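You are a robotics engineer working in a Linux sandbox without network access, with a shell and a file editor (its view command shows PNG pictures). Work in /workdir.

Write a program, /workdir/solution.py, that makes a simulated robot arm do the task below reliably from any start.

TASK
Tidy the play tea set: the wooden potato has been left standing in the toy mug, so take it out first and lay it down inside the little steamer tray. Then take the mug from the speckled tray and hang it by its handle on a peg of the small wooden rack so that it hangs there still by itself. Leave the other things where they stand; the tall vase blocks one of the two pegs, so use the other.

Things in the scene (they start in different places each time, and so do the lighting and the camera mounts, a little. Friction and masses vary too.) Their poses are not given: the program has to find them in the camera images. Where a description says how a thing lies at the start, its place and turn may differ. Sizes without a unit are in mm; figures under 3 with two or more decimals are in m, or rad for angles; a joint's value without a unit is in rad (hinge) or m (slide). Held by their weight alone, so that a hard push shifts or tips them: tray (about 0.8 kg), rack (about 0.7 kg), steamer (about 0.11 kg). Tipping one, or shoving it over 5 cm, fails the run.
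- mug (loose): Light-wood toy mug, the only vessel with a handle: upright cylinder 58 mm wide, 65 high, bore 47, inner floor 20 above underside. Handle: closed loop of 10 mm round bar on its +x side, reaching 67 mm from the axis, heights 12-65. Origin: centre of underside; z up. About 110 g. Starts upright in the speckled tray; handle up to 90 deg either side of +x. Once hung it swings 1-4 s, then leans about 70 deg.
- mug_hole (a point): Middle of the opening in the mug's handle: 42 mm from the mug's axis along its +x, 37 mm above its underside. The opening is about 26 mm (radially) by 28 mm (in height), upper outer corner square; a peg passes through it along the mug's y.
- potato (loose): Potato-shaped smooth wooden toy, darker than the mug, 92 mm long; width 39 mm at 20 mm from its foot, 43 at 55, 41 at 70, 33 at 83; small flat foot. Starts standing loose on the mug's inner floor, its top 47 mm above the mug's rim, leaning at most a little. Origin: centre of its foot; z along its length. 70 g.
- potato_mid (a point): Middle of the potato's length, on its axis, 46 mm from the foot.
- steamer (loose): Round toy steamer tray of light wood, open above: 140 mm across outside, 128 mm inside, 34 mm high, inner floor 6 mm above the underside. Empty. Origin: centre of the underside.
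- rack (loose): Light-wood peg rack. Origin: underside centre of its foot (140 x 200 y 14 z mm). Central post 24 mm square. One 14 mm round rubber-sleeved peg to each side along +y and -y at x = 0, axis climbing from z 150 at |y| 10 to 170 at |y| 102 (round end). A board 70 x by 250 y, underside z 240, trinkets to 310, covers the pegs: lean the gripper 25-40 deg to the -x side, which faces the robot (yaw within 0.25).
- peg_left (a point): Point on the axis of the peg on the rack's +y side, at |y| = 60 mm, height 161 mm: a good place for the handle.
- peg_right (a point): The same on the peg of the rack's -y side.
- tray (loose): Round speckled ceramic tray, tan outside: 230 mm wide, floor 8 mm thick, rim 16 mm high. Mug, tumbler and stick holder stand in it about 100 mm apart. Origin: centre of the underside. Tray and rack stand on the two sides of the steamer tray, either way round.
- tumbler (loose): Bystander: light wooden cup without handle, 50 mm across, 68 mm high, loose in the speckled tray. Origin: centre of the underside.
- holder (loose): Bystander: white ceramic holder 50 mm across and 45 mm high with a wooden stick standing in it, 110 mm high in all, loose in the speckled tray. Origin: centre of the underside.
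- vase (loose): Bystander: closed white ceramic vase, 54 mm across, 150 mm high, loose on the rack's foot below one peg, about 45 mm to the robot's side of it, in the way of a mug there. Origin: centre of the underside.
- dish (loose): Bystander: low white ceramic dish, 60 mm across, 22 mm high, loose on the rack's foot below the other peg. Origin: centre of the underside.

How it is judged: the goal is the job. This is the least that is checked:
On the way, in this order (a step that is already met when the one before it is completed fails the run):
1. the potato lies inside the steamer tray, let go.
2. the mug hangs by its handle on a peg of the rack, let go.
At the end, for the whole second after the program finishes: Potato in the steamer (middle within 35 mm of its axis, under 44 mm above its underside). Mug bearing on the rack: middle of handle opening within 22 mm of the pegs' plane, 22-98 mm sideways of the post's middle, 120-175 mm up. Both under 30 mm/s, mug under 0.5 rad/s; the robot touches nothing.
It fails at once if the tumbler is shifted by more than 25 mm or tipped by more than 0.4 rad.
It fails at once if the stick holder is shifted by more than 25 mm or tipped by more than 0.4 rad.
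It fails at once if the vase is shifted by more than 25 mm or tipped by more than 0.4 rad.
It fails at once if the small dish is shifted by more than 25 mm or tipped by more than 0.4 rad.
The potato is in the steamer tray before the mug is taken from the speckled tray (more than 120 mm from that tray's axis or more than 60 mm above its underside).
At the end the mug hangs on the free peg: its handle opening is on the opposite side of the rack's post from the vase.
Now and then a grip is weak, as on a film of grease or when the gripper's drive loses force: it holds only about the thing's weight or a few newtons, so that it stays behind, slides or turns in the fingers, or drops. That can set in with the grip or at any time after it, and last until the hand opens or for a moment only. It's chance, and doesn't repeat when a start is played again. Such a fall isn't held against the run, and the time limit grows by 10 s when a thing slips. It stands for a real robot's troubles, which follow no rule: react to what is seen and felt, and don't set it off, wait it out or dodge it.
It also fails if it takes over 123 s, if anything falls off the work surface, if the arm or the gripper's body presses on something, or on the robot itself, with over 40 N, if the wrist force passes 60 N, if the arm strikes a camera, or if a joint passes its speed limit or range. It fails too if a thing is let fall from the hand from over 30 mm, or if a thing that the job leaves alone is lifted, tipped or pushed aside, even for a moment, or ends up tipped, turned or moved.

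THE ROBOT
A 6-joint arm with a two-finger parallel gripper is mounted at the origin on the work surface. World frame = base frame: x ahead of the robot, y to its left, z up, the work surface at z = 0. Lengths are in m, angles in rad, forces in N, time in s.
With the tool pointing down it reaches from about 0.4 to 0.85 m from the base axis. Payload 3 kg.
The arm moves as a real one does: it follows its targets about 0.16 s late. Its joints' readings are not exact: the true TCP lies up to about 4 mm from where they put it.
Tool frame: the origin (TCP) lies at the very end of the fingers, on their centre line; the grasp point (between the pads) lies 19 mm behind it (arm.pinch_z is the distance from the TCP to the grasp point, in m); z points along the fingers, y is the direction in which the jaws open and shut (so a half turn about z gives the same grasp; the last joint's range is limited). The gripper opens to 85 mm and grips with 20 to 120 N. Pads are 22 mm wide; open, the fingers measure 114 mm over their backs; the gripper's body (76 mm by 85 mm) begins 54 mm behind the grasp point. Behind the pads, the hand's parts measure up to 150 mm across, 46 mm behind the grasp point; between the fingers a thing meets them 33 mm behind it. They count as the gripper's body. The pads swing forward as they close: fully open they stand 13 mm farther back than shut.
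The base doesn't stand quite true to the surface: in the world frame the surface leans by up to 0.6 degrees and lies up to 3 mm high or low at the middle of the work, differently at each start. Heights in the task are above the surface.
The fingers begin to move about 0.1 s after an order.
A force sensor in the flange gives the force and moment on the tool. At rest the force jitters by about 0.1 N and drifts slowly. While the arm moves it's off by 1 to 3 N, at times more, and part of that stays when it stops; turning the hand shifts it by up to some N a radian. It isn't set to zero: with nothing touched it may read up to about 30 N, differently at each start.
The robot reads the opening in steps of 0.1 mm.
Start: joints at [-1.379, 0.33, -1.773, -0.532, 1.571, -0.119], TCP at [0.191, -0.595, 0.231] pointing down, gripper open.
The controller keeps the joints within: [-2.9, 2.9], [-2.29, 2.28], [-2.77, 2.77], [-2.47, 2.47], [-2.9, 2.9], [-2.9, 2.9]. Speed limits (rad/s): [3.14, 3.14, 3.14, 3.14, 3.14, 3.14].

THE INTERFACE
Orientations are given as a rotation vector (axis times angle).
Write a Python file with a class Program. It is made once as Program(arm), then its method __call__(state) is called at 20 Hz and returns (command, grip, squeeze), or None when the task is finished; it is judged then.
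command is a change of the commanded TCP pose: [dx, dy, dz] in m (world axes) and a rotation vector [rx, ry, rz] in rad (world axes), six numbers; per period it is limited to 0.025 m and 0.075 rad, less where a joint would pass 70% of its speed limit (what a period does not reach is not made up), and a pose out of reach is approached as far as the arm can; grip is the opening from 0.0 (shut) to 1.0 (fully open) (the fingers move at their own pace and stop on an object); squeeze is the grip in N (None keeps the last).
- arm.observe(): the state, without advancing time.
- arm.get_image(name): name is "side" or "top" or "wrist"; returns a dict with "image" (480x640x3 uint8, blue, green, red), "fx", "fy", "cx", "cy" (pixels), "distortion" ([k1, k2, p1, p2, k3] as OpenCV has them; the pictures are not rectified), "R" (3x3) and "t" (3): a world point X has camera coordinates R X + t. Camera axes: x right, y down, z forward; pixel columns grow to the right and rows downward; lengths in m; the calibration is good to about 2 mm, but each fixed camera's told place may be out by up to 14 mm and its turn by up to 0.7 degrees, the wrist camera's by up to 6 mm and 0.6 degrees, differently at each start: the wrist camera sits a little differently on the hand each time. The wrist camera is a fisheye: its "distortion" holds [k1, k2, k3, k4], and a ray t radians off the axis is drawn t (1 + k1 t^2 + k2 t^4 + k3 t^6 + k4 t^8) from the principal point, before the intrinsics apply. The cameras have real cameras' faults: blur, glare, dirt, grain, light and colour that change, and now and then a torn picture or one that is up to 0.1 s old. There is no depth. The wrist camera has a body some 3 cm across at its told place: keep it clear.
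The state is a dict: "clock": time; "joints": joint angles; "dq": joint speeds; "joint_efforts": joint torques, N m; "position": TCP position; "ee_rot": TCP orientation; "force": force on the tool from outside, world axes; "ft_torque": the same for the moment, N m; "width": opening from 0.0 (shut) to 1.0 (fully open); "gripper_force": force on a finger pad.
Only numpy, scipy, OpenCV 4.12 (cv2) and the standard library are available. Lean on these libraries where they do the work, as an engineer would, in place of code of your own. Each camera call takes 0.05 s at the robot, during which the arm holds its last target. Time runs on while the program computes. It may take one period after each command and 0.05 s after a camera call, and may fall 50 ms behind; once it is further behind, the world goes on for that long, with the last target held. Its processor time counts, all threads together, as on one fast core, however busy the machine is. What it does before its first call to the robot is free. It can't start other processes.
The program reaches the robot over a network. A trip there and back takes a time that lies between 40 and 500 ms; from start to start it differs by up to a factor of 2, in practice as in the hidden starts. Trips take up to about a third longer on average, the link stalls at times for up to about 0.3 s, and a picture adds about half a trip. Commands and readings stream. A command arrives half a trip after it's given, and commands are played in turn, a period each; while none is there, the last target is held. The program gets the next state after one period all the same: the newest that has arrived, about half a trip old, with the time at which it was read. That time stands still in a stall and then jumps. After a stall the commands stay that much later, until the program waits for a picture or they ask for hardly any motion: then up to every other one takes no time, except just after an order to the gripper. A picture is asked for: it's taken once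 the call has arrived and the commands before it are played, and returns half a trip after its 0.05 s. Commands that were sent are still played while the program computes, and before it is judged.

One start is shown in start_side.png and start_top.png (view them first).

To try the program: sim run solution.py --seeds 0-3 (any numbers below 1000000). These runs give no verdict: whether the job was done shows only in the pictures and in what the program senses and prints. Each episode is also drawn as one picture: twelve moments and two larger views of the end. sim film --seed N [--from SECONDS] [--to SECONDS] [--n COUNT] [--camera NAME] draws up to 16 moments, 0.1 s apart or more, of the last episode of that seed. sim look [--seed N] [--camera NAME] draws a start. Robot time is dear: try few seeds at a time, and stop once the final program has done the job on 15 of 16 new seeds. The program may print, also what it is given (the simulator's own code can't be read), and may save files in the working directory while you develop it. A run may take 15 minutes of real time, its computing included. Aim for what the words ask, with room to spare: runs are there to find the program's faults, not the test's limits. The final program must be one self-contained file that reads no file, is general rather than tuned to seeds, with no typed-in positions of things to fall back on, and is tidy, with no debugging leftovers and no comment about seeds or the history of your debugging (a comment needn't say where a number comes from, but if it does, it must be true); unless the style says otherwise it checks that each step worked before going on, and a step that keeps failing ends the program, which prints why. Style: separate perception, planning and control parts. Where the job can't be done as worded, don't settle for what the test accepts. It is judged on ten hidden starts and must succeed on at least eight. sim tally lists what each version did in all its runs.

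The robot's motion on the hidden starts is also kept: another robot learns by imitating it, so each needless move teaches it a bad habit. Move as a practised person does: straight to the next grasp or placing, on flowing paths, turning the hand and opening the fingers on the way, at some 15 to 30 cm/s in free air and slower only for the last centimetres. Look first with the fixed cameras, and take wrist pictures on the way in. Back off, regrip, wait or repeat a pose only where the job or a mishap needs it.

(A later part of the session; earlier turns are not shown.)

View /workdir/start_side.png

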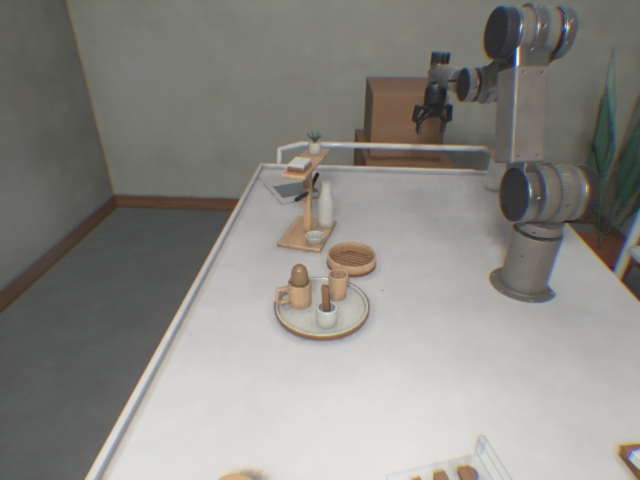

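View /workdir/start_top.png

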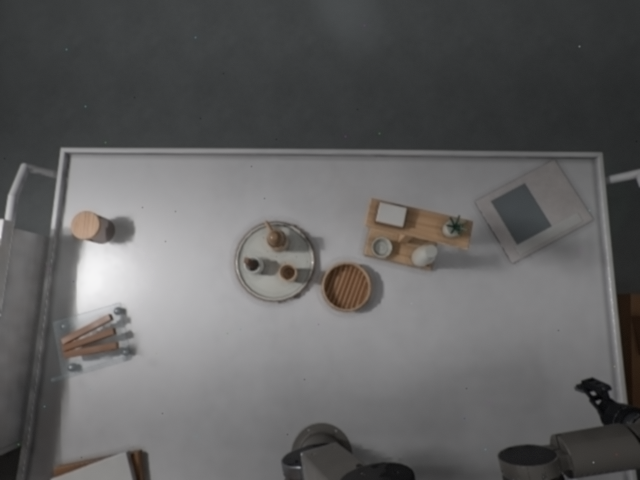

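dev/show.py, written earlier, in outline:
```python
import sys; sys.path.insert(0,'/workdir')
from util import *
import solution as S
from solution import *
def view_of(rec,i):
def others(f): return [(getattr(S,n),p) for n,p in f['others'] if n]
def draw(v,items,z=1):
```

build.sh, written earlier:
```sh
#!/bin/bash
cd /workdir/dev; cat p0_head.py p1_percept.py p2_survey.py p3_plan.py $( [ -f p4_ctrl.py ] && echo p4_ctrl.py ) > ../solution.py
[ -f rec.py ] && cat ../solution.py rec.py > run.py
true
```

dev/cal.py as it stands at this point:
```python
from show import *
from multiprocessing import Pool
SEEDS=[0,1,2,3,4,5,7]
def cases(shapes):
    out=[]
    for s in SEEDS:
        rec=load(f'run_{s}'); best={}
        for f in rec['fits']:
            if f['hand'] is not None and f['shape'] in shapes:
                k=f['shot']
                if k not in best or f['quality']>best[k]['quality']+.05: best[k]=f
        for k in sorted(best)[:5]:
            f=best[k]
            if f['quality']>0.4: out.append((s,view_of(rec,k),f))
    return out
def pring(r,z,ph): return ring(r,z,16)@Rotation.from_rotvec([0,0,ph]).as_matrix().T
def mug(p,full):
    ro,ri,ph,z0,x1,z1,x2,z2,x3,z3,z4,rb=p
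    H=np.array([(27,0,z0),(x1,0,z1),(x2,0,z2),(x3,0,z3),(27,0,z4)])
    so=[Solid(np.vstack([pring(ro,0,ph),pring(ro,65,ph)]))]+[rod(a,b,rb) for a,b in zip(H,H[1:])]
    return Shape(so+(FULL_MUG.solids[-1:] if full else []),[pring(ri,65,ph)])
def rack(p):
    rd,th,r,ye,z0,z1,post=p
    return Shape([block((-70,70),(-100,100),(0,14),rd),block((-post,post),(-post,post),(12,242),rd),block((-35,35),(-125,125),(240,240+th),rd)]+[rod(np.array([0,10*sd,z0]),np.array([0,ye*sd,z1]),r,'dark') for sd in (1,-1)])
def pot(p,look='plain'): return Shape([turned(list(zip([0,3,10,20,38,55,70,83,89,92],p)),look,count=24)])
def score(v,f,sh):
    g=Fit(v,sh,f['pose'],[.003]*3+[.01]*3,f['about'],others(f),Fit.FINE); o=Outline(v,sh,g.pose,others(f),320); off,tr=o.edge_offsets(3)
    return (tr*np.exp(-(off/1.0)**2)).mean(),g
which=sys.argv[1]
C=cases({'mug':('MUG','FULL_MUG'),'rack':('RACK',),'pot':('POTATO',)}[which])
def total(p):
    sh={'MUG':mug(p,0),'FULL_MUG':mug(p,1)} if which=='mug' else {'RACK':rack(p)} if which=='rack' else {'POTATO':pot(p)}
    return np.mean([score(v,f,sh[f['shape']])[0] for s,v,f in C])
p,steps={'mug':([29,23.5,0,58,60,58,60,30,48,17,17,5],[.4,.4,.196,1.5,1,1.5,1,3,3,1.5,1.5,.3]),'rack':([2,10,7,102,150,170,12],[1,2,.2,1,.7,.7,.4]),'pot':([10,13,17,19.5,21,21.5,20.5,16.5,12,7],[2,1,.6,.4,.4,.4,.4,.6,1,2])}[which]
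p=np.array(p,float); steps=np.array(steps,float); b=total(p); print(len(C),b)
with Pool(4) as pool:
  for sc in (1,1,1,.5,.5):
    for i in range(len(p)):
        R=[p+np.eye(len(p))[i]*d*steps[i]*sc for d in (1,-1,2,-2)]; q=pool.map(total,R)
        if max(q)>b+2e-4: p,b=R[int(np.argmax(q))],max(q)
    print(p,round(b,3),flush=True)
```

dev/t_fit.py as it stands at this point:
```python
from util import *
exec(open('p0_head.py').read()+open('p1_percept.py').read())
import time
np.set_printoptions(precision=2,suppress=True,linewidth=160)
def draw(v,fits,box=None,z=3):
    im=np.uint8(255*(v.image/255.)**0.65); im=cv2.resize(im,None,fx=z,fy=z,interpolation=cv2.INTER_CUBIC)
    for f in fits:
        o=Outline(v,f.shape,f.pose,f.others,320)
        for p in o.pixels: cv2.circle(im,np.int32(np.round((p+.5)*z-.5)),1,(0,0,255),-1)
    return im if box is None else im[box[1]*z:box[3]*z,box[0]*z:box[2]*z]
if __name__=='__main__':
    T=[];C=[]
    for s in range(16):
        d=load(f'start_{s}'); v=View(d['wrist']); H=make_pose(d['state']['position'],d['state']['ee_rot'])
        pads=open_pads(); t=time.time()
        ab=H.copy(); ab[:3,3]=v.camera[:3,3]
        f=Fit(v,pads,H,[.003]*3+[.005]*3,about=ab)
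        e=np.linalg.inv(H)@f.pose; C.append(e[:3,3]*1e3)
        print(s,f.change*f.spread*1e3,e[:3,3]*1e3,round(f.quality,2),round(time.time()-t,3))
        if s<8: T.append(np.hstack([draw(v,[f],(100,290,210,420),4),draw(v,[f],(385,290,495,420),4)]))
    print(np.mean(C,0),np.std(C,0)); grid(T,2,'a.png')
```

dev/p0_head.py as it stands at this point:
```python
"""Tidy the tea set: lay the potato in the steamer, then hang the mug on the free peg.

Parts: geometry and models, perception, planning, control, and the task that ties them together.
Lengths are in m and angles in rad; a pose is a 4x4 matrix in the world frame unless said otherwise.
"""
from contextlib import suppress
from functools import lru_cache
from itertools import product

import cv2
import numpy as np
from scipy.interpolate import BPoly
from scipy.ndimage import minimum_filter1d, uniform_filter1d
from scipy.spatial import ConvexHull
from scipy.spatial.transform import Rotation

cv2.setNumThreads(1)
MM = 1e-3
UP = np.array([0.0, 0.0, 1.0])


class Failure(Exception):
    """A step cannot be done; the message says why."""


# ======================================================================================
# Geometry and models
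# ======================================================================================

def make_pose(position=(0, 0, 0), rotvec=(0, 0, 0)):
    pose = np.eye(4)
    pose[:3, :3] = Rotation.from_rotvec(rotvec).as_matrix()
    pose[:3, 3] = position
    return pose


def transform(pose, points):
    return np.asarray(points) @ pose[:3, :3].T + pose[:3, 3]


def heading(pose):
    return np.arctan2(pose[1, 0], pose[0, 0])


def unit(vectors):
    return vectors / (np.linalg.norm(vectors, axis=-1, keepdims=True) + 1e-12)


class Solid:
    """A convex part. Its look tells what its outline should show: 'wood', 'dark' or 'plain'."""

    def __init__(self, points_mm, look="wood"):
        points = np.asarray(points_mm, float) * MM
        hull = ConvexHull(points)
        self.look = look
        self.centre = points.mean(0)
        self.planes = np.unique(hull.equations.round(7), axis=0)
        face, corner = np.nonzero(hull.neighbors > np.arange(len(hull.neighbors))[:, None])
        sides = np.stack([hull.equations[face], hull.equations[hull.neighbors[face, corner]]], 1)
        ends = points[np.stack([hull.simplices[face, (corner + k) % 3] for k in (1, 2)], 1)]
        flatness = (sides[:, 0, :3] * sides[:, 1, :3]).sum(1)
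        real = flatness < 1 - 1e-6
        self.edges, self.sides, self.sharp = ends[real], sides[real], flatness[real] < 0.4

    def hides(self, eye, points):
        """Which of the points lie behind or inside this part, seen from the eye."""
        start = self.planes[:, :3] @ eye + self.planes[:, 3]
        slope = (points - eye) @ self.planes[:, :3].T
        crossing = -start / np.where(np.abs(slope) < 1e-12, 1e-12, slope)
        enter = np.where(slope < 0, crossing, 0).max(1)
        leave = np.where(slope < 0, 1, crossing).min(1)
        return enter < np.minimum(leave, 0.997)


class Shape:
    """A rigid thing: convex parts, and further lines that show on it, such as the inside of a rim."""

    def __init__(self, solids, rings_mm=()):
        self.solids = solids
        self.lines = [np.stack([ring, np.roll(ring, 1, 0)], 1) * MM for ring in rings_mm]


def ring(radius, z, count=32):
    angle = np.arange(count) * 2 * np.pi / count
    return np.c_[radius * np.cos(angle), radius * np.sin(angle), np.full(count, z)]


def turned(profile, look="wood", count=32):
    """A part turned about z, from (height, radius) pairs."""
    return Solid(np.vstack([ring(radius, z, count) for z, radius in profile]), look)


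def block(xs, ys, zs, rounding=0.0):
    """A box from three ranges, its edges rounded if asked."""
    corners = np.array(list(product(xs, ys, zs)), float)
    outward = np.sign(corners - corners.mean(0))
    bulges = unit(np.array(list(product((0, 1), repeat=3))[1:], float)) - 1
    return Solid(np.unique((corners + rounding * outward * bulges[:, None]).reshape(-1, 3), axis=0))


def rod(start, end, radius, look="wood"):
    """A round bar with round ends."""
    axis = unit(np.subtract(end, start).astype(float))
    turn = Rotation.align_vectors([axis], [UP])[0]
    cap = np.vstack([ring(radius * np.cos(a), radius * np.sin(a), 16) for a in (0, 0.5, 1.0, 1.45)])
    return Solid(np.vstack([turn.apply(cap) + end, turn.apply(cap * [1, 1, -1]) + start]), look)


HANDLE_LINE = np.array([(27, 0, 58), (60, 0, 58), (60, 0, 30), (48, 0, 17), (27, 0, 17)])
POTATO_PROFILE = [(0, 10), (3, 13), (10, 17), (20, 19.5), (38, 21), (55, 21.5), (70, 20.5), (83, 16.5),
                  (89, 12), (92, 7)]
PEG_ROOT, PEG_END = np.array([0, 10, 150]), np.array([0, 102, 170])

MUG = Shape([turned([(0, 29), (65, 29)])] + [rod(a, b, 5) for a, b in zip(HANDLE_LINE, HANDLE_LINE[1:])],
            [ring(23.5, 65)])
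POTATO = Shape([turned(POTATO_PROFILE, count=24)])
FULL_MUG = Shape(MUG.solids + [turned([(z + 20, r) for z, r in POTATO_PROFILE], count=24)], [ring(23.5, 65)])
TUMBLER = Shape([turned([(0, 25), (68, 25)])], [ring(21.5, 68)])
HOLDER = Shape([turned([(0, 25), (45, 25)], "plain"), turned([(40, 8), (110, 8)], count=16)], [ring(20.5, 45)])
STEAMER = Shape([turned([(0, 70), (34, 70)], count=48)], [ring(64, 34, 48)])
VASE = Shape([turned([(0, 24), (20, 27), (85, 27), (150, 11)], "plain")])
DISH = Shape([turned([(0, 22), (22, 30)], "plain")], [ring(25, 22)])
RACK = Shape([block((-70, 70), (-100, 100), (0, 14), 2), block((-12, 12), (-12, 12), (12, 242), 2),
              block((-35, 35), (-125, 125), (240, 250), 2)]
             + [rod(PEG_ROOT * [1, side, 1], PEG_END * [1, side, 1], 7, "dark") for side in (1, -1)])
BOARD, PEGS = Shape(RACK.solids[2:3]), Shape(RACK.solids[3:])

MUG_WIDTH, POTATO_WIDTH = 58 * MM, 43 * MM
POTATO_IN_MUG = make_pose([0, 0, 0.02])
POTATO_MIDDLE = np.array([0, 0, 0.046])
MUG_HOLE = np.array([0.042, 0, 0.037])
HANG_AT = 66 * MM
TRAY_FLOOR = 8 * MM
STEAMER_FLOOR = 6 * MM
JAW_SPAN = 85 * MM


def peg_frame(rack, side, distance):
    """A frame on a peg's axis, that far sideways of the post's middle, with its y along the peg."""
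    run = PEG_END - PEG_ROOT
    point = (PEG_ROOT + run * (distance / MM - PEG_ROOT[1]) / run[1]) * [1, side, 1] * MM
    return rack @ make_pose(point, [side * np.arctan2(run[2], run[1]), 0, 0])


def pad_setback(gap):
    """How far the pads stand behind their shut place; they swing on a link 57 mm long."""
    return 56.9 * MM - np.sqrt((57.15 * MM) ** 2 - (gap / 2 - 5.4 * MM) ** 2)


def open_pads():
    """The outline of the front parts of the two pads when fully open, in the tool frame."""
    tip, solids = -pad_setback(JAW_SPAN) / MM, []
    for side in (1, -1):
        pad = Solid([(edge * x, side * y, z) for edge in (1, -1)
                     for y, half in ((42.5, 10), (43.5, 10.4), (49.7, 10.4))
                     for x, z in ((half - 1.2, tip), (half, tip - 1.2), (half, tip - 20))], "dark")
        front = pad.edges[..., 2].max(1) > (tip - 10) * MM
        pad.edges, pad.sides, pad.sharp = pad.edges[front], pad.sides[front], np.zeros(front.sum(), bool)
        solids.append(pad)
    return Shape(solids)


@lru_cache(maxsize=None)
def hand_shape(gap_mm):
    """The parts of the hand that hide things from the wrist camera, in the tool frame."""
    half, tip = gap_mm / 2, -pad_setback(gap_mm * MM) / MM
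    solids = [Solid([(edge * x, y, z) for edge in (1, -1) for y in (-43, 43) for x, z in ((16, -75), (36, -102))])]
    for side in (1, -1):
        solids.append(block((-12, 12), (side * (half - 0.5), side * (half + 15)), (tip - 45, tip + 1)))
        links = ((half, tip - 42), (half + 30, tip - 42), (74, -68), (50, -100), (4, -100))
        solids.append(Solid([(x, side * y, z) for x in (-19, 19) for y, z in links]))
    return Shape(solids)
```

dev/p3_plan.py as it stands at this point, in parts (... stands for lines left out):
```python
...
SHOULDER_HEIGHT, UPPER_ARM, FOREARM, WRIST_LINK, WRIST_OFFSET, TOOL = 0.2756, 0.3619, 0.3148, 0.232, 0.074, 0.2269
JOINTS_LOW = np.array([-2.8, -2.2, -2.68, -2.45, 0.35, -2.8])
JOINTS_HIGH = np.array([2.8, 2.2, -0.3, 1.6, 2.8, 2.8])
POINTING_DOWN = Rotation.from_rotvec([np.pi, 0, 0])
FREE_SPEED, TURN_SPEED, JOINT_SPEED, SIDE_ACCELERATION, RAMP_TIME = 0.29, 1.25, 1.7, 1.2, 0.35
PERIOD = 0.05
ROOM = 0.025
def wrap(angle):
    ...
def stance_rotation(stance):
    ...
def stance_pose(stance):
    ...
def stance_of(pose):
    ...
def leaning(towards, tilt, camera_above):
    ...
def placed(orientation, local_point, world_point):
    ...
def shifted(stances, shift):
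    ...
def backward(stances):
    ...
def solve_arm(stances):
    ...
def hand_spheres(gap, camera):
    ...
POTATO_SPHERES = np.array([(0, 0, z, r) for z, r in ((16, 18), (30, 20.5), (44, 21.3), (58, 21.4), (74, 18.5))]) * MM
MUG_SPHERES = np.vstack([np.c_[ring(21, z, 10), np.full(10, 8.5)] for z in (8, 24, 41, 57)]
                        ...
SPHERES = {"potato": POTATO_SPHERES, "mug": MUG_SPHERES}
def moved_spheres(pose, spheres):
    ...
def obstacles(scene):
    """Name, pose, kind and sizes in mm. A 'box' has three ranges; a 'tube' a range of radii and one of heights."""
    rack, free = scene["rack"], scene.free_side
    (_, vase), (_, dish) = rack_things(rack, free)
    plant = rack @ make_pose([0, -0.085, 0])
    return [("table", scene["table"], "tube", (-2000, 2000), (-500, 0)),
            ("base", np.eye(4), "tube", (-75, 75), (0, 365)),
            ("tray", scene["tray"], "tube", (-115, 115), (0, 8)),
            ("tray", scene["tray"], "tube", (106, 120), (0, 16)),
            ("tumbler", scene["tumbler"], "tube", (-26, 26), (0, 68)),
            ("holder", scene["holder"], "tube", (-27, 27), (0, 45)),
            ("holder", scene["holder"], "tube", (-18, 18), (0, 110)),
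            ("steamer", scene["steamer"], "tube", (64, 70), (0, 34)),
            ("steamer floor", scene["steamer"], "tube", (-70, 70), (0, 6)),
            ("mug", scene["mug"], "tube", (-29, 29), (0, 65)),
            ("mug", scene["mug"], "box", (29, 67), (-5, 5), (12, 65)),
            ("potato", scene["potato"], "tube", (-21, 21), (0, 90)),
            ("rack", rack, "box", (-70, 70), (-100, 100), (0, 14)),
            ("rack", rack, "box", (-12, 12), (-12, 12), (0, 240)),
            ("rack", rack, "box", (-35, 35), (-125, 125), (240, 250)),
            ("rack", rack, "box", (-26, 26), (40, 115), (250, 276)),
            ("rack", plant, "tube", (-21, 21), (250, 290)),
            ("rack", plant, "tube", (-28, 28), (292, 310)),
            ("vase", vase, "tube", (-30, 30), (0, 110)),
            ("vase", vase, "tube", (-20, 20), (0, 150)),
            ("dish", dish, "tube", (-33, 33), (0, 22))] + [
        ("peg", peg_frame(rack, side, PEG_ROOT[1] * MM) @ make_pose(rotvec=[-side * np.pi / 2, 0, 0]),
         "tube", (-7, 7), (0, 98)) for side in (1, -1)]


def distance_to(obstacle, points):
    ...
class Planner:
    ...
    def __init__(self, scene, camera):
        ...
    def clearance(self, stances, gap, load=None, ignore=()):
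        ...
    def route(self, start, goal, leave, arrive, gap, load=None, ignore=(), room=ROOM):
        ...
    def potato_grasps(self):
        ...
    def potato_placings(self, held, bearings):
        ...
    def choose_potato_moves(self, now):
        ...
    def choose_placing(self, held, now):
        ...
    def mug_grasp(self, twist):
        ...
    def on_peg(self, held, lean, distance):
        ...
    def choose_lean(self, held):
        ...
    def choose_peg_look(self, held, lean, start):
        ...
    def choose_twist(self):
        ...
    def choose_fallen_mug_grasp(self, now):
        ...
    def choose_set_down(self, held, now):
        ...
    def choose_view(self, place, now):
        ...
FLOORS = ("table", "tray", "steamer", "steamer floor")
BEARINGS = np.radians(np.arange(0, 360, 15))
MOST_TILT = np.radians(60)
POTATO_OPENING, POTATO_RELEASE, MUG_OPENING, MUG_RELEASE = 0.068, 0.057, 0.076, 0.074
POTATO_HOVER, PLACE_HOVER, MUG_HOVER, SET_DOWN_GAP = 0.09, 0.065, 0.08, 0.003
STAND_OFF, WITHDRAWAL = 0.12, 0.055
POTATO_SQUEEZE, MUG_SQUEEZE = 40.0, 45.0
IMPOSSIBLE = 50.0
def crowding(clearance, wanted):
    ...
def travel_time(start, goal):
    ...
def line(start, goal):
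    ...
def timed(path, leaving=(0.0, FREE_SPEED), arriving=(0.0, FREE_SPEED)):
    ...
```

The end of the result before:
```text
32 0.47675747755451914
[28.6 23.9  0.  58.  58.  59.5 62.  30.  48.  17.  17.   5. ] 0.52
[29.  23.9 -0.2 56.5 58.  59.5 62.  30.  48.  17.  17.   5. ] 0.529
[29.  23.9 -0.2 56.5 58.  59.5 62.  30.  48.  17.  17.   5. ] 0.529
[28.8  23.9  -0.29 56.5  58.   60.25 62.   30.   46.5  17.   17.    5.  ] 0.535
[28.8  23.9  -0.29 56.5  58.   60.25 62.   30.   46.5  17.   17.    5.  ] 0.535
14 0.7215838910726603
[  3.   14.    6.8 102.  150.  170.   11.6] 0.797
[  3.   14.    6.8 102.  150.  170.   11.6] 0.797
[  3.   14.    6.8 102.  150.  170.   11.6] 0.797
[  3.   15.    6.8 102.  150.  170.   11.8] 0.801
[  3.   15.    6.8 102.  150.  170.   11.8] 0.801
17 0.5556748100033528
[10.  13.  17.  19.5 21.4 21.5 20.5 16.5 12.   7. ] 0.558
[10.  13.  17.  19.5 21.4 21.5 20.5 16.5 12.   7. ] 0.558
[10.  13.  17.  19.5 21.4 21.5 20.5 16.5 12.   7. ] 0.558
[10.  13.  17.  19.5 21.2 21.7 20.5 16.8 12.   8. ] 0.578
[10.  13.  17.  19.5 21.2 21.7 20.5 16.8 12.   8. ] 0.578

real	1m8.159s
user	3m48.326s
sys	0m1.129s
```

```bash
cd /workdir/dev; cat > t_m.py <<'E'
import sys; sys.argv=['','mug']
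exec(open('cal.py').read().split("p,steps=")[0])
p=[28.8,23.9,-0.29,56.5,58,60.25,62,30,46.5,17,17,5]
T=[];U=[]
for s,v,f in C:
    q,g=score(v,f,mug(p,f['shape']=='FULL_MUG'))
    if f['shape']=='FULL_MUG':
        X,Z=np.meshgrid(np.arange(15,80,.2),np.arange(75,0,-.2)); P=transform(g.pose,np.dstack([X,0*X,Z])*MM)
        im=sample(np.uint8(255*(v.image/255.)**.7),v.project(P)); 
        H=np.array([(27,p[3]),(p[4],p[5]),(p[6],p[7]),(p[8],p[9]),(27,p[10])]); cv2.polylines(im,[np.int32(np.c_[(H[:,0]-15)*5,(75-H[:,1])*5])],False,(0,0,255))
        cv2.rectangle(im,((29-15)*5,(75-51)*5),((55-15)*5,(75-23)*5),(0,255,0))
        e=unit(transform(np.linalg.inv(g.pose),v.camera[:3,3])-[.045,0,.04]); cv2.putText(im,f"{s} {e}",(2,15),0,.5,(0,255,255)); T.append(im)
    elif f['shot'] in (7,) and len(U)<6:
        A,R=np.meshgrid(np.radians(np.arange(-180,180,.2)),np.arange(33,20,-.1)); P=transform(g.pose,np.dstack([R*np.cos(A),R*np.sin(A),65+0*R])*MM)
        im=sample(np.uint8(255*(v.image/255.)**.7),v.project(P)); im[40,::10]=(0,0,255); im[95,::10]=(0,0,255); im[:8,::150]=255; U.append(im)
grid(T,4,'a.png'); grid(U,1,'b.png')
E
python3 t_m.py
```

View /workdir/pics/a.png

View /workdir/pics/b.png

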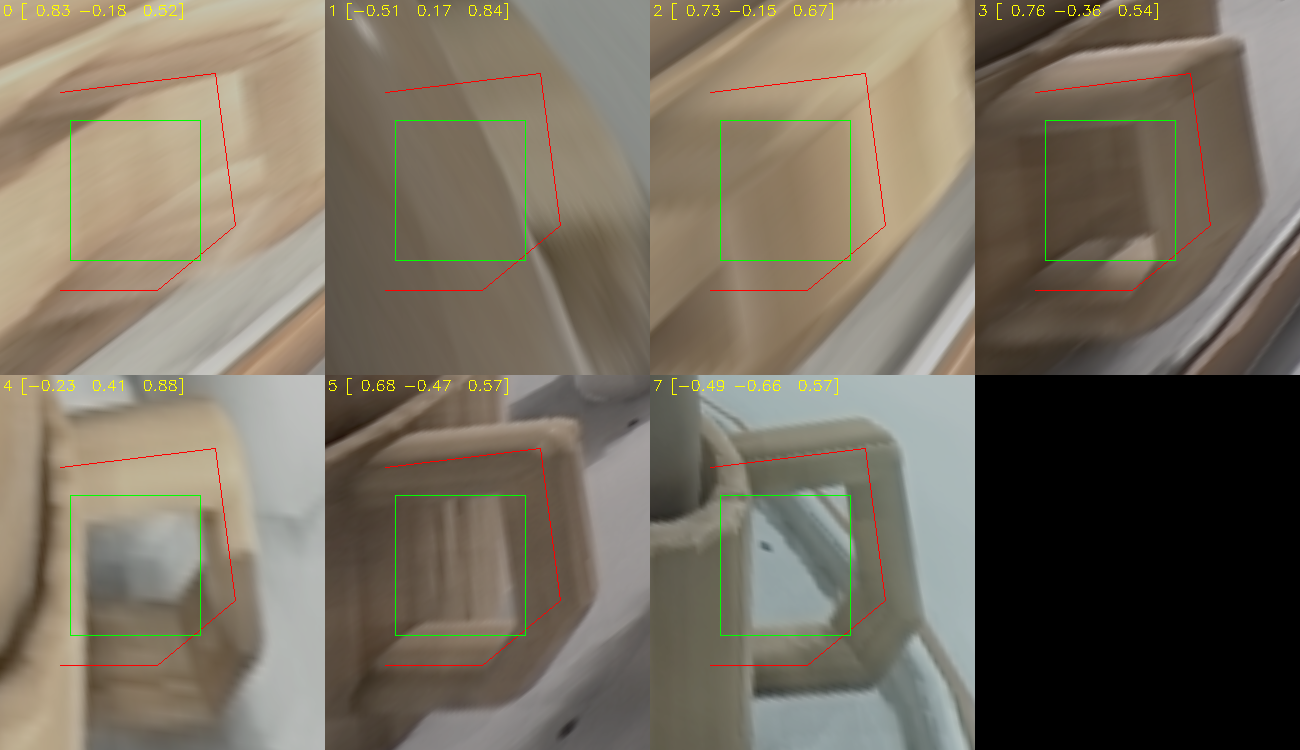

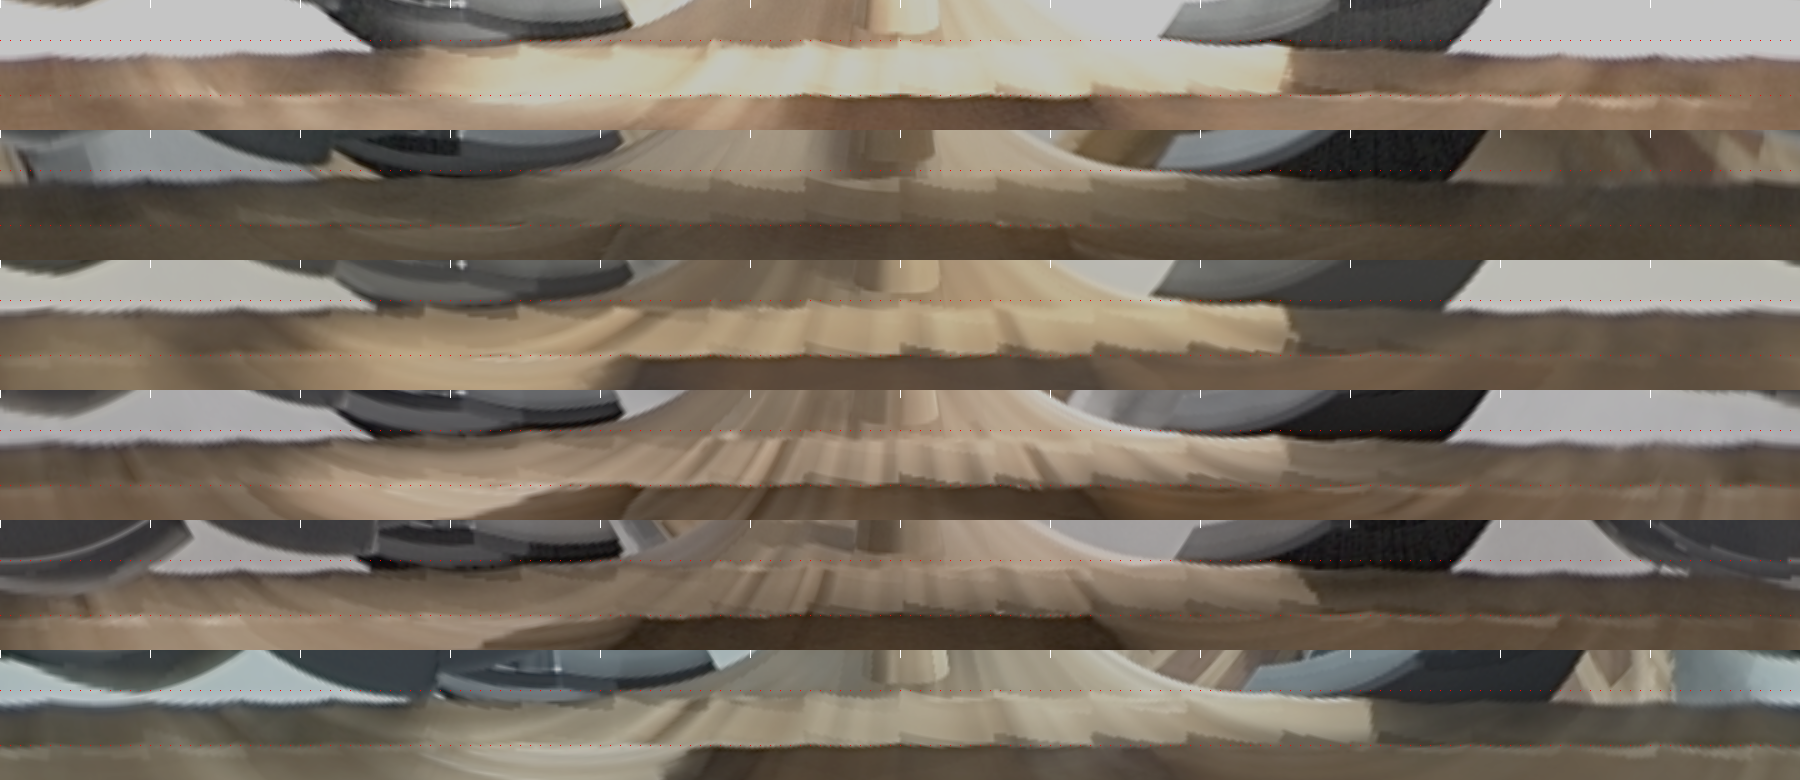

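```bash
cd /workdir/dev; python3 - <<'E'
s=open('cal.py').read()
s=s.replace("so=[Solid(np.vstack([pring(ro,0,ph),pring(ro,65,ph)]))]","so=[turned([(0,ro-ph),(ph,ro),(65-ph,ro),(65,ro-ph)])]").replace("[pring(ri,65,ph)])","[ring(ri,65),ring(ro-ph*.5,65.05-ph*.5)[np.arange(32)]][:2])")
s=s.replace("[29,23.5,0,58,60,58,60,30,48,17,17,5],[.4,.4,.196,","[28.8,23.7,1.2,56.5,58,60,62,30,47,17,17,5],[.3,.3,.4,")
open('cal.py','w').write(s)
E
export OMP_NUM_THREADS=1 OPENBLAS_NUM_THREADS=1; python3 cal.py mug; sed -i 's/\]\[:2\])/][:1])/' cal.py;  python3 cal.py mug
```

```text
32 0.5583328990747278
[28.8 23.7  0.8 56.5 58.  60.  62.  27.  53.  17.  18.5  5. ] 0.564
[28.8 23.7  0.8 56.5 58.  60.  62.  30.  53.  17.  18.5  5. ] 0.567
[28.8 23.7  0.8 56.5 58.  60.  62.  30.  53.  17.  18.5  5. ] 0.567
[28.8 23.7  0.8 56.5 58.  60.  62.  30.  53.  17.  18.5  5. ] 0.567
[28.8 23.7  0.8 56.5 58.  60.  62.  30.  53.  17.  18.5  5. ] 0.567
32 0.5937818654869251
[28.8 23.7  1.2 56.5 58.  60.  62.  30.  53.  17.  17.   5. ] 0.595
[28.8 23.7  1.2 55.  58.  60.  62.  30.  53.  17.  17.   5. ] 0.595
[28.8 23.7  1.2 55.  58.  60.  62.  30.  53.  17.  17.   5. ] 0.595
[28.8 23.7  1.2 55.  58.  60.  62.  30.  53.  17.  17.   5. ] 0.595
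[28.8 23.7  1.2 55.  58.  60.  62.  30.  53.  17.  17.   5. ] 0.595
```

```bash
cd /workdir/dev; python3 - <<'E'
s=open('p0_head.py').read()
a=s.index("HANDLE_LINE = "); b=s.index("TUMBLER = ")
s=s[:a]+'''HANDLE_LINE = np.array([(27, 0, 56), (58, 0, 60), (62, 0, 30), (51, 0, 17), (27, 0, 17)])
POTATO_PROFILE = [(0, 10), (3, 13), (10, 17), (20, 19.5), (38, 21.2), (55, 21.6), (70, 20.5), (83, 16.7),
                  (89, 12), (92, 8)]
PEG_ROOT, PEG_END = np.array([0, 10, 150]), np.array([0, 102, 170])

MUG = Shape([turned([(0, 27.6), (1.2, 28.8), (63.8, 28.8), (65, 27.6)])]
            + [rod(a, b, 5) for a, b in zip(HANDLE_LINE, HANDLE_LINE[1:])], [ring(23.7, 65)])
POTATO = Shape([turned(POTATO_PROFILE, "plain", 24)])
FULL_MUG = Shape(MUG.solids + [turned([(z + 20, r) for z, r in POTATO_PROFILE], count=24)], [ring(23.7, 65)])
'''+s[b:]
s=s.replace("(0, 14), 2)","(0, 14), 3)").replace("(12, 242), 2)","(11, 243), 3)").replace("(240, 250), 2)","(240, 254), 3)").replace("side, 1], 7, \"dark\")","side, 1], 6.85, \"dark\")")
s=s.replace("((half, tip - 42), (half + 30, tip - 42), (74, -68), (50, -100), (4, -100))","((half + 2, tip - 43), (half + 28, tip - 43), (74, -68), (50, -100), (8, -100))")
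open('p0_head.py','w').write(s)
s=open('p3_plan.py').read()
s=s.replace("(240, 250))","(240, 254))").replace("(250, 276)","(254, 277)").replace("(250, 290)","(254, 290)")
open('p3_plan.py','w').write(s)
E
./build.sh; cat > replay.py <<'E'
from show import *
for s in sys.argv[1:]:
    rec=load(f'run_{s}'); seen=set(); P={}; out=[]
    for f in rec['fits']:
        k=(f['shot'],f['shape'])
        if f['hand'] is None or k in seen or not f['shape'] or f['shape'] in('HOLDER','TUMBLER'): continue
        seen.add(k); v=view_of(rec,f['shot']); g=Fit(v,getattr(S,f['shape']),f['guess'],f['spread'],f['about'],others(f)); P.setdefault(f['shape'],[]).append(g)
        out.append(f"{f['shape'][:4]} {g.quality:.2f}")
    a,b=P['FULL_MUG'][0],P['MUG'][0]; d=unit(a.pose[:3,3]+[0,0,.05]-a.view.camera[:3,3])
    H=[transform(np.linalg.inv(g.view.hand)@g.pose,MUG_HOLE)*1e3 for g in P['MUG'][1:3]]
    print(s,' '.join(out[:13])); print('    P1-P4',(a.pose-b.pose)[:3,3]*1e3,'along',round((a.pose-b.pose)[:3,3]@d*1e3,1),'dz',round(d[2],2),'hole in hand',*H,'rack2-1',np.diff([peg_frame(g.pose,1,0)[:3,3] for g in P['RACK'][:2]],axis=0)*1e3,'z',np.array([b.pose[2,3]-.008,P['STEAMER'][0].pose[2,3],P['RACK'][0].pose[2,3]])*1e3)
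E
python3 replay.py 0 1 2 3 4 5 7
```

```text
0 FULL 0.59 POTA 0.60 POTA 0.74 STEA 0.55 MUG 0.62 MUG 0.62 RACK 0.69 MUG 0.67 RACK 0.87
    P1-P4 [-2.77 -1.15  0.56] along 2.3 dz -0.41 hole in hand [45.82  0.02 -3.55] [46.23  0.46 -4.32] rack2-1 [[-1.97  2.1   2.45]] z [-1.77 -0.14 -0.44]
1 FULL 0.70 POTA 0.78 POTA 0.55 STEA 0.56 MUG 0.71 MUG 0.42 RACK 0.73 MUG 0.42 RACK 0.92
    P1-P4 [0.77 0.73 1.63] along -1.7 dz -0.9 hole in hand [45.14 -0.21 -3.85] [42.39 -0.34 -1.12] rack2-1 [[-1.11 -0.42  0.65]] z [-3.86 -2.83 -2.09]
2 FULL 0.77 POTA 0.96 POTA 0.75 STEA 0.69 POTA 0.49 MUG 0.88 MUG 0.71 RACK 0.83 MUG 0.69 RACK 0.93 MUG 0.64 MUG 0.69 MUG 0.66
    P1-P4 [-2.11 -0.3  -0.02] along 1.7 dz -0.55 hole in hand [44.99 -0.08 -2.81] [45.08 -0.16 -3.03] rack2-1 [[-1.14 -0.12  0.21]] z [-3.59 -4.58  0.4 ]
3 FULL 0.72 POTA 0.65 POTA 0.77 STEA 0.80 POTA 0.58 MUG 0.87 MUG 0.74 RACK 0.90 MUG 0.71 RACK 0.87 MUG 0.69 MUG 0.64 MUG 0.60
    P1-P4 [-1.6   2.74  0.5 ] along 2.6 dz -0.43 hole in hand [45.52 -0.3  -2.92] [45.6  -0.18 -3.14] rack2-1 [[ 0.18 -0.37  0.55]] z [-4.12 -6.39 -6.52]
4 FULL 0.84 POTA 0.70 POTA 0.68 STEA 0.56 POTA 0.47 POTA 0.59 POTA 0.61 POTA 0.66 MUG 0.80 MUG 0.78 RACK 0.90 MUG 0.73 RACK 0.85
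    P1-P4 [ 0.99  0.1  -1.35] along 1.5 dz -0.89 hole in hand [45.45 -0.44 -2.81] [45.41 -0.45 -2.85] rack2-1 [[ 1.95  0.07 -0.6 ]] z [ 0.14  0.22 -1.72]
5 FULL 0.81 POTA 0.95 POTA 0.73 STEA 0.61 POTA 0.68 MUG 0.86 MUG 0.81 RACK 0.81 MUG 0.67 RACK 0.89 MUG 0.67 MUG 0.72 MUG 0.78
    P1-P4 [-2.38  2.99  0.36] along 3.2 dz -0.46 hole in hand [45.59  0.3  -3.55] [44.71  0.25 -2.5 ] rack2-1 [[-0.92  0.12  0.37]] z [-3.56 -4.77 -6.6 ]
7 FULL 0.66 POTA 0.85 POTA 0.76 STEA 0.84 MUG 0.85 MUG 0.79 RACK 0.89 MUG 0.78 RACK 0.94
    P1-P4 [-3.98  2.4   0.12] along 3.7 dz -0.58 hole in hand [43.83 12.24 -4.14] [44.29 12.21 -4.82] rack2-1 [[-1.16 -0.11 -0.92]] z [ 0.67 -2.65 -0.77]
```

```bash
cd /workdir/dev; cat > mc.py <<'E'
from show import *
import time
from multiprocessing import Pool
def make(seed):
    r=np.random.default_rng(seed); sc=Scene.__new__(Scene); sg=r.choice([-1,1])
    while True:
        st=np.array([r.uniform(.43,.63),r.uniform(-.1,.1),0]); tr=np.array([r.uniform(.48,.68),st[1]+sg*r.uniform(.19,.24),0]); rk=make_pose([r.uniform(.5,.65),st[1]-sg*r.uniform(.19,.36),0],r.uniform(-.25,.25)*UP)
        d=np.abs(transform(np.linalg.inv(rk),st))[:2]-[.07,.1]
        if np.linalg.norm(np.maximum(d,0))>.08 and .15<abs(rk[1,3])<.34 and abs(tr[1])<.31 and -.06<tr[0]-st[0]<.14: break
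    a=r.uniform(0,6.3); h=r.choice([-1,1]); it=[tr+[.058*np.cos(a+h*k*2.094)+r.normal(0,.003),.058*np.sin(a+h*k*2.094)+r.normal(0,.003),.008] for k in range(3)]
    while True:
        mug=make_pose(it[0],r.uniform(-1.57,1.57)*UP)
        if min(np.linalg.norm(transform(mug,[.062,0,0])-p) for p in it[1:])>.04: break
    sc.poses=dict(steamer=make_pose(st),tray=make_pose(tr),rack=rk,mug=mug,potato=mug@POTATO_IN_MUG,tumbler=make_pose(it[1]),holder=make_pose(it[2]),table=np.eye(4))
    sc.free_side=r.choice([-1,1]); sc.lost=None; sc.known=set()
    return sc,Planner(sc,np.array([.071,.009,-.1404])+r.uniform(-.004,.004,3))
def one(seed):
    sc,P=make(seed); now=np.array([.191,-.595,.231,0,0,-1.26]); R=[]; Z=NO_STEP; stage=[]
    def go(n,a,b,l,ar,gap,ld=None,ig=(),room=ROOM,**k):
        stage.append(n); t=time.time(); r=P.route(a,b,l,ar,gap,ld,ig,room); t=time.time()-t; tr=timed(r,**k)
        far=np.minimum(np.linalg.norm(r[:,:3]-a[:3],axis=1),np.linalg.norm(r[:,:3]-b[:3],axis=1))>.06
        c=P.clearance(r,gap,ld,ig); R.append((n,tr,len(tr)*.05,c[far].min() if far.any() else c.min(),t,np.abs(np.diff(solve_arm(tr)[0],axis=0)).max()*20)); return b
    try:
        stage.append('choose'); g,p=P.choose_potato_moves(now); held=np.linalg.inv(stance_pose(g))@sc['potato']
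        h=go('hover',now,shifted(g,POTATO_HOVER*backward(g)),Z,Z,.068,room=.045); go('in',h,g,Z,.03*backward(g),.068,None,('potato',),.012,arriving=(.015,.08))
        h=go('carry',g,shifted(p,PLACE_HOVER*UP),.055*UP,Z,.043,('potato',held),leaving=(.03,.12)); go('down',h,p,Z,.03*UP,.043,('potato',held),(),.008,arriving=(.015,.06)); sc['potato']=stance_pose(p)@held
        stage.append('twist'); tw=P.choose_twist(); m=P.mug_grasp(tw); hm=np.linalg.inv(stance_pose(m))@sc['mug']; merit,lean=P.choose_lean(hm)
        h=go('tomug',p,shifted(m,MUG_HOVER*UP),.035*UP,Z,.076,None,('potato',)); go('min',h,m,Z,.04*UP,.076,None,('mug',),.01,arriving=(.015,.08))
        look=P.choose_peg_look(hm,lean,m); go('torack',m,look,.02*UP,Z,.058,('mug',hm)); e,f=(P.on_peg(hm,lean,d) for d in (STAND_OFF,HANG_AT)); go('thread',look,f,Z,(e-f)[:3],.058,('mug',hm),(),.012,arriving=(.055,.07))
        return seed,None,R,dict(lean=np.degrees(lean),merit=merit*1e3,tw=tw,above=held[2,2]*held[0,2]>0,outer=sc.free_side*sc['rack'][1,3]>0)
    except Failure as e: return seed,stage[-1]+': '+str(e),R,None
def plot(seed):
    sc,_=make(seed); _,err,R,info=one(seed); im=np.full((560,640,3),255,np.uint8); top=lambda p:np.int32(np.stack([320-p[...,1]*520,400-(p[...,0]-.1)*520],-1)); side=lambda p:np.int32(np.stack([320-p[...,1]*520,555-p[...,2]*520],-1)); a=np.linspace(0,6.3,30)
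    for name,pose,kind,*rg in obstacles(sc)[2:-2]:
        pts=np.c_[rg[0][1]*np.cos(a),rg[0][1]*np.sin(a),a*0+rg[1][1]] if kind=='tube' else np.array([(rg[0][i],rg[1][j],rg[2][1]) for i,j in ((0,0),(0,1),(1,1),(1,0))])
        for f in (top,side): cv2.polylines(im,[f(transform(pose,pts*MM))],True,(170,170,170))
    for k,r in enumerate(R):
        for f in (top,side):
            for q in f(r[1]): cv2.circle(im,q,1,[(0,0,255),(0,150,0),(255,0,0),(0,0,0)][k//2],-1)
    cv2.putText(im,f"{seed} "+' '.join(f"{r[2]:.1f}" for r in R),(5,20),0,.6,(0,0,0)); return im
if __name__=='__main__':
    with Pool(4) as p: O=p.map(one,range(int(sys.argv[1])))
    for o in O:
        if o[1]: print(o[:2])
    G=[o for o in O if not o[1]]
    for k in range(8): 
        A=np.array([[o[2][k][2],o[2][k][3]*1e3,o[2][k][1][:,2].max()*1e3,o[2][k][4],o[2][k][5]] for o in G]); print(G[0][2][k][0].ljust(7),*[f"{n} {np.percentile(A[:,j],[0,5,50,95,100])}" for j,n in enumerate(['T','clear','zmax','cpu'])],'qd',A[:,4].max().round(2),'worst',G[np.argmin(A[:,1])][0])
    for n in ('lean','merit'): print(n,np.percentile([o[3][n] for o in G],[0,2,5,20,50]))
    print('twist',np.mean([o[3]['tw']!=0 for o in G]),'above',np.mean([o[3]['above'] for o in G]))
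    grid([plot(s) for s in [o[0] for o in G if o[3]['outer']][:5]+[o[0] for o in G if not o[3]['outer']][:4]],3,'a.png')
E
export OMP_NUM_THREADS=1 OPENBLAS_NUM_THREADS=1; time python3 mc.py 200
```

View /workdir/pics/a.png

```text
(7, 'hover: no clear path is found')
(10, 'hover: no clear path is found')
(20, 'thread: no clear path is found')
(22, 'hover: no clear path is found')
(40, 'hover: no clear path is found')
(52, 'thread: no clear path is found')
(86, 'hover: no clear path is found')
(90, 'torack: no clear path is found')
(105, 'torack: no clear path is found')
(111, 'thread: no clear path is found')
(124, 'hover: no clear path is found')
(139, 'thread: no clear path is found')
(144, 'torack: no clear path is found')
(161, 'hover: no clear path is found')
(179, 'hover: no clear path is found')
(183, 'hover: no clear path is found')
(187, 'hover: no clear path is found')
(193, 'hover: no clear path is found')
hover   T [1.6  1.9  3.35 4.05 4.25] clear [  2.11  24.95  49.04  84.9  109.73] zmax [230.98 230.99 290.34 362.92 370.48] cpu [0.02 0.02 0.06 0.17 0.19] qd 1.96 worst 182
in      T [0.85 0.85 0.85 0.95 1.  ] clear [ 3.23 10.05 12.81 12.81 12.81] zmax [138.29 138.29 138.29 147.83 155.61] cpu [0.01 0.01 0.02 0.02 0.02] qd 1.79 worst 174
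carry   T [2.   2.1  2.25 2.55 2.75] clear [13.01 13.08 13.8  15.14 15.36] zmax [157.33 164.84 176.26 200.91 218.86] cpu [0.02 0.02 0.02 0.03 0.05] qd 1.99 worst 131
down    T [0.85 0.85 0.85 0.85 0.85] clear [3. 3. 3. 3. 3.] zmax [83.47 83.47 83.47 84.53 88.81] cpu [0.01 0.01 0.02 0.02 0.02] qd 0.98 worst 0
tomug   T [1.1  1.2  1.45 1.7  1.75] clear [25.49 28.02 45.   50.44 53.43] zmax [122.   122.   123.44 154.33 155.51] cpu [0.02 0.02 0.02 0.03 0.04] qd 1.95 worst 197
min     T [0.85 0.85 0.85 0.85 0.85] clear [ 6.99 11.17 21.14 39.2  41.96] zmax [121.91 121.91 121.91 121.91 121.91] cpu [0.01 0.01 0.02 0.02 0.02] qd 1.0 worst 88
torack  T [1.25 1.55 2.55 3.65 3.9 ] clear [-10.06  12.06  26.87  47.92  54.3 ] zmax [146.49 149.23 202.61 323.08 335.67] cpu [0.02 0.03 0.09 0.26 0.28] qd 1.99 worst 77
thread  T [1.3  1.35 1.45 1.55 2.4 ] clear [-3.8   5.76  5.76  9.49 10.71] zmax [145.29 145.29 149.2  165.02 266.72] cpu [0.01 0.02 0.02 0.03 0.09] qd 2.02 worst 31
lean [22.   25.62 31.05 38.   40.  ]
merit [-1.88  5.99  9.74 21.39 23.49]
twist 0.13186813186813187 above 0.4230769230769231

real	0m42.962s
user	2m21.995s
sys	0m2.405s
```

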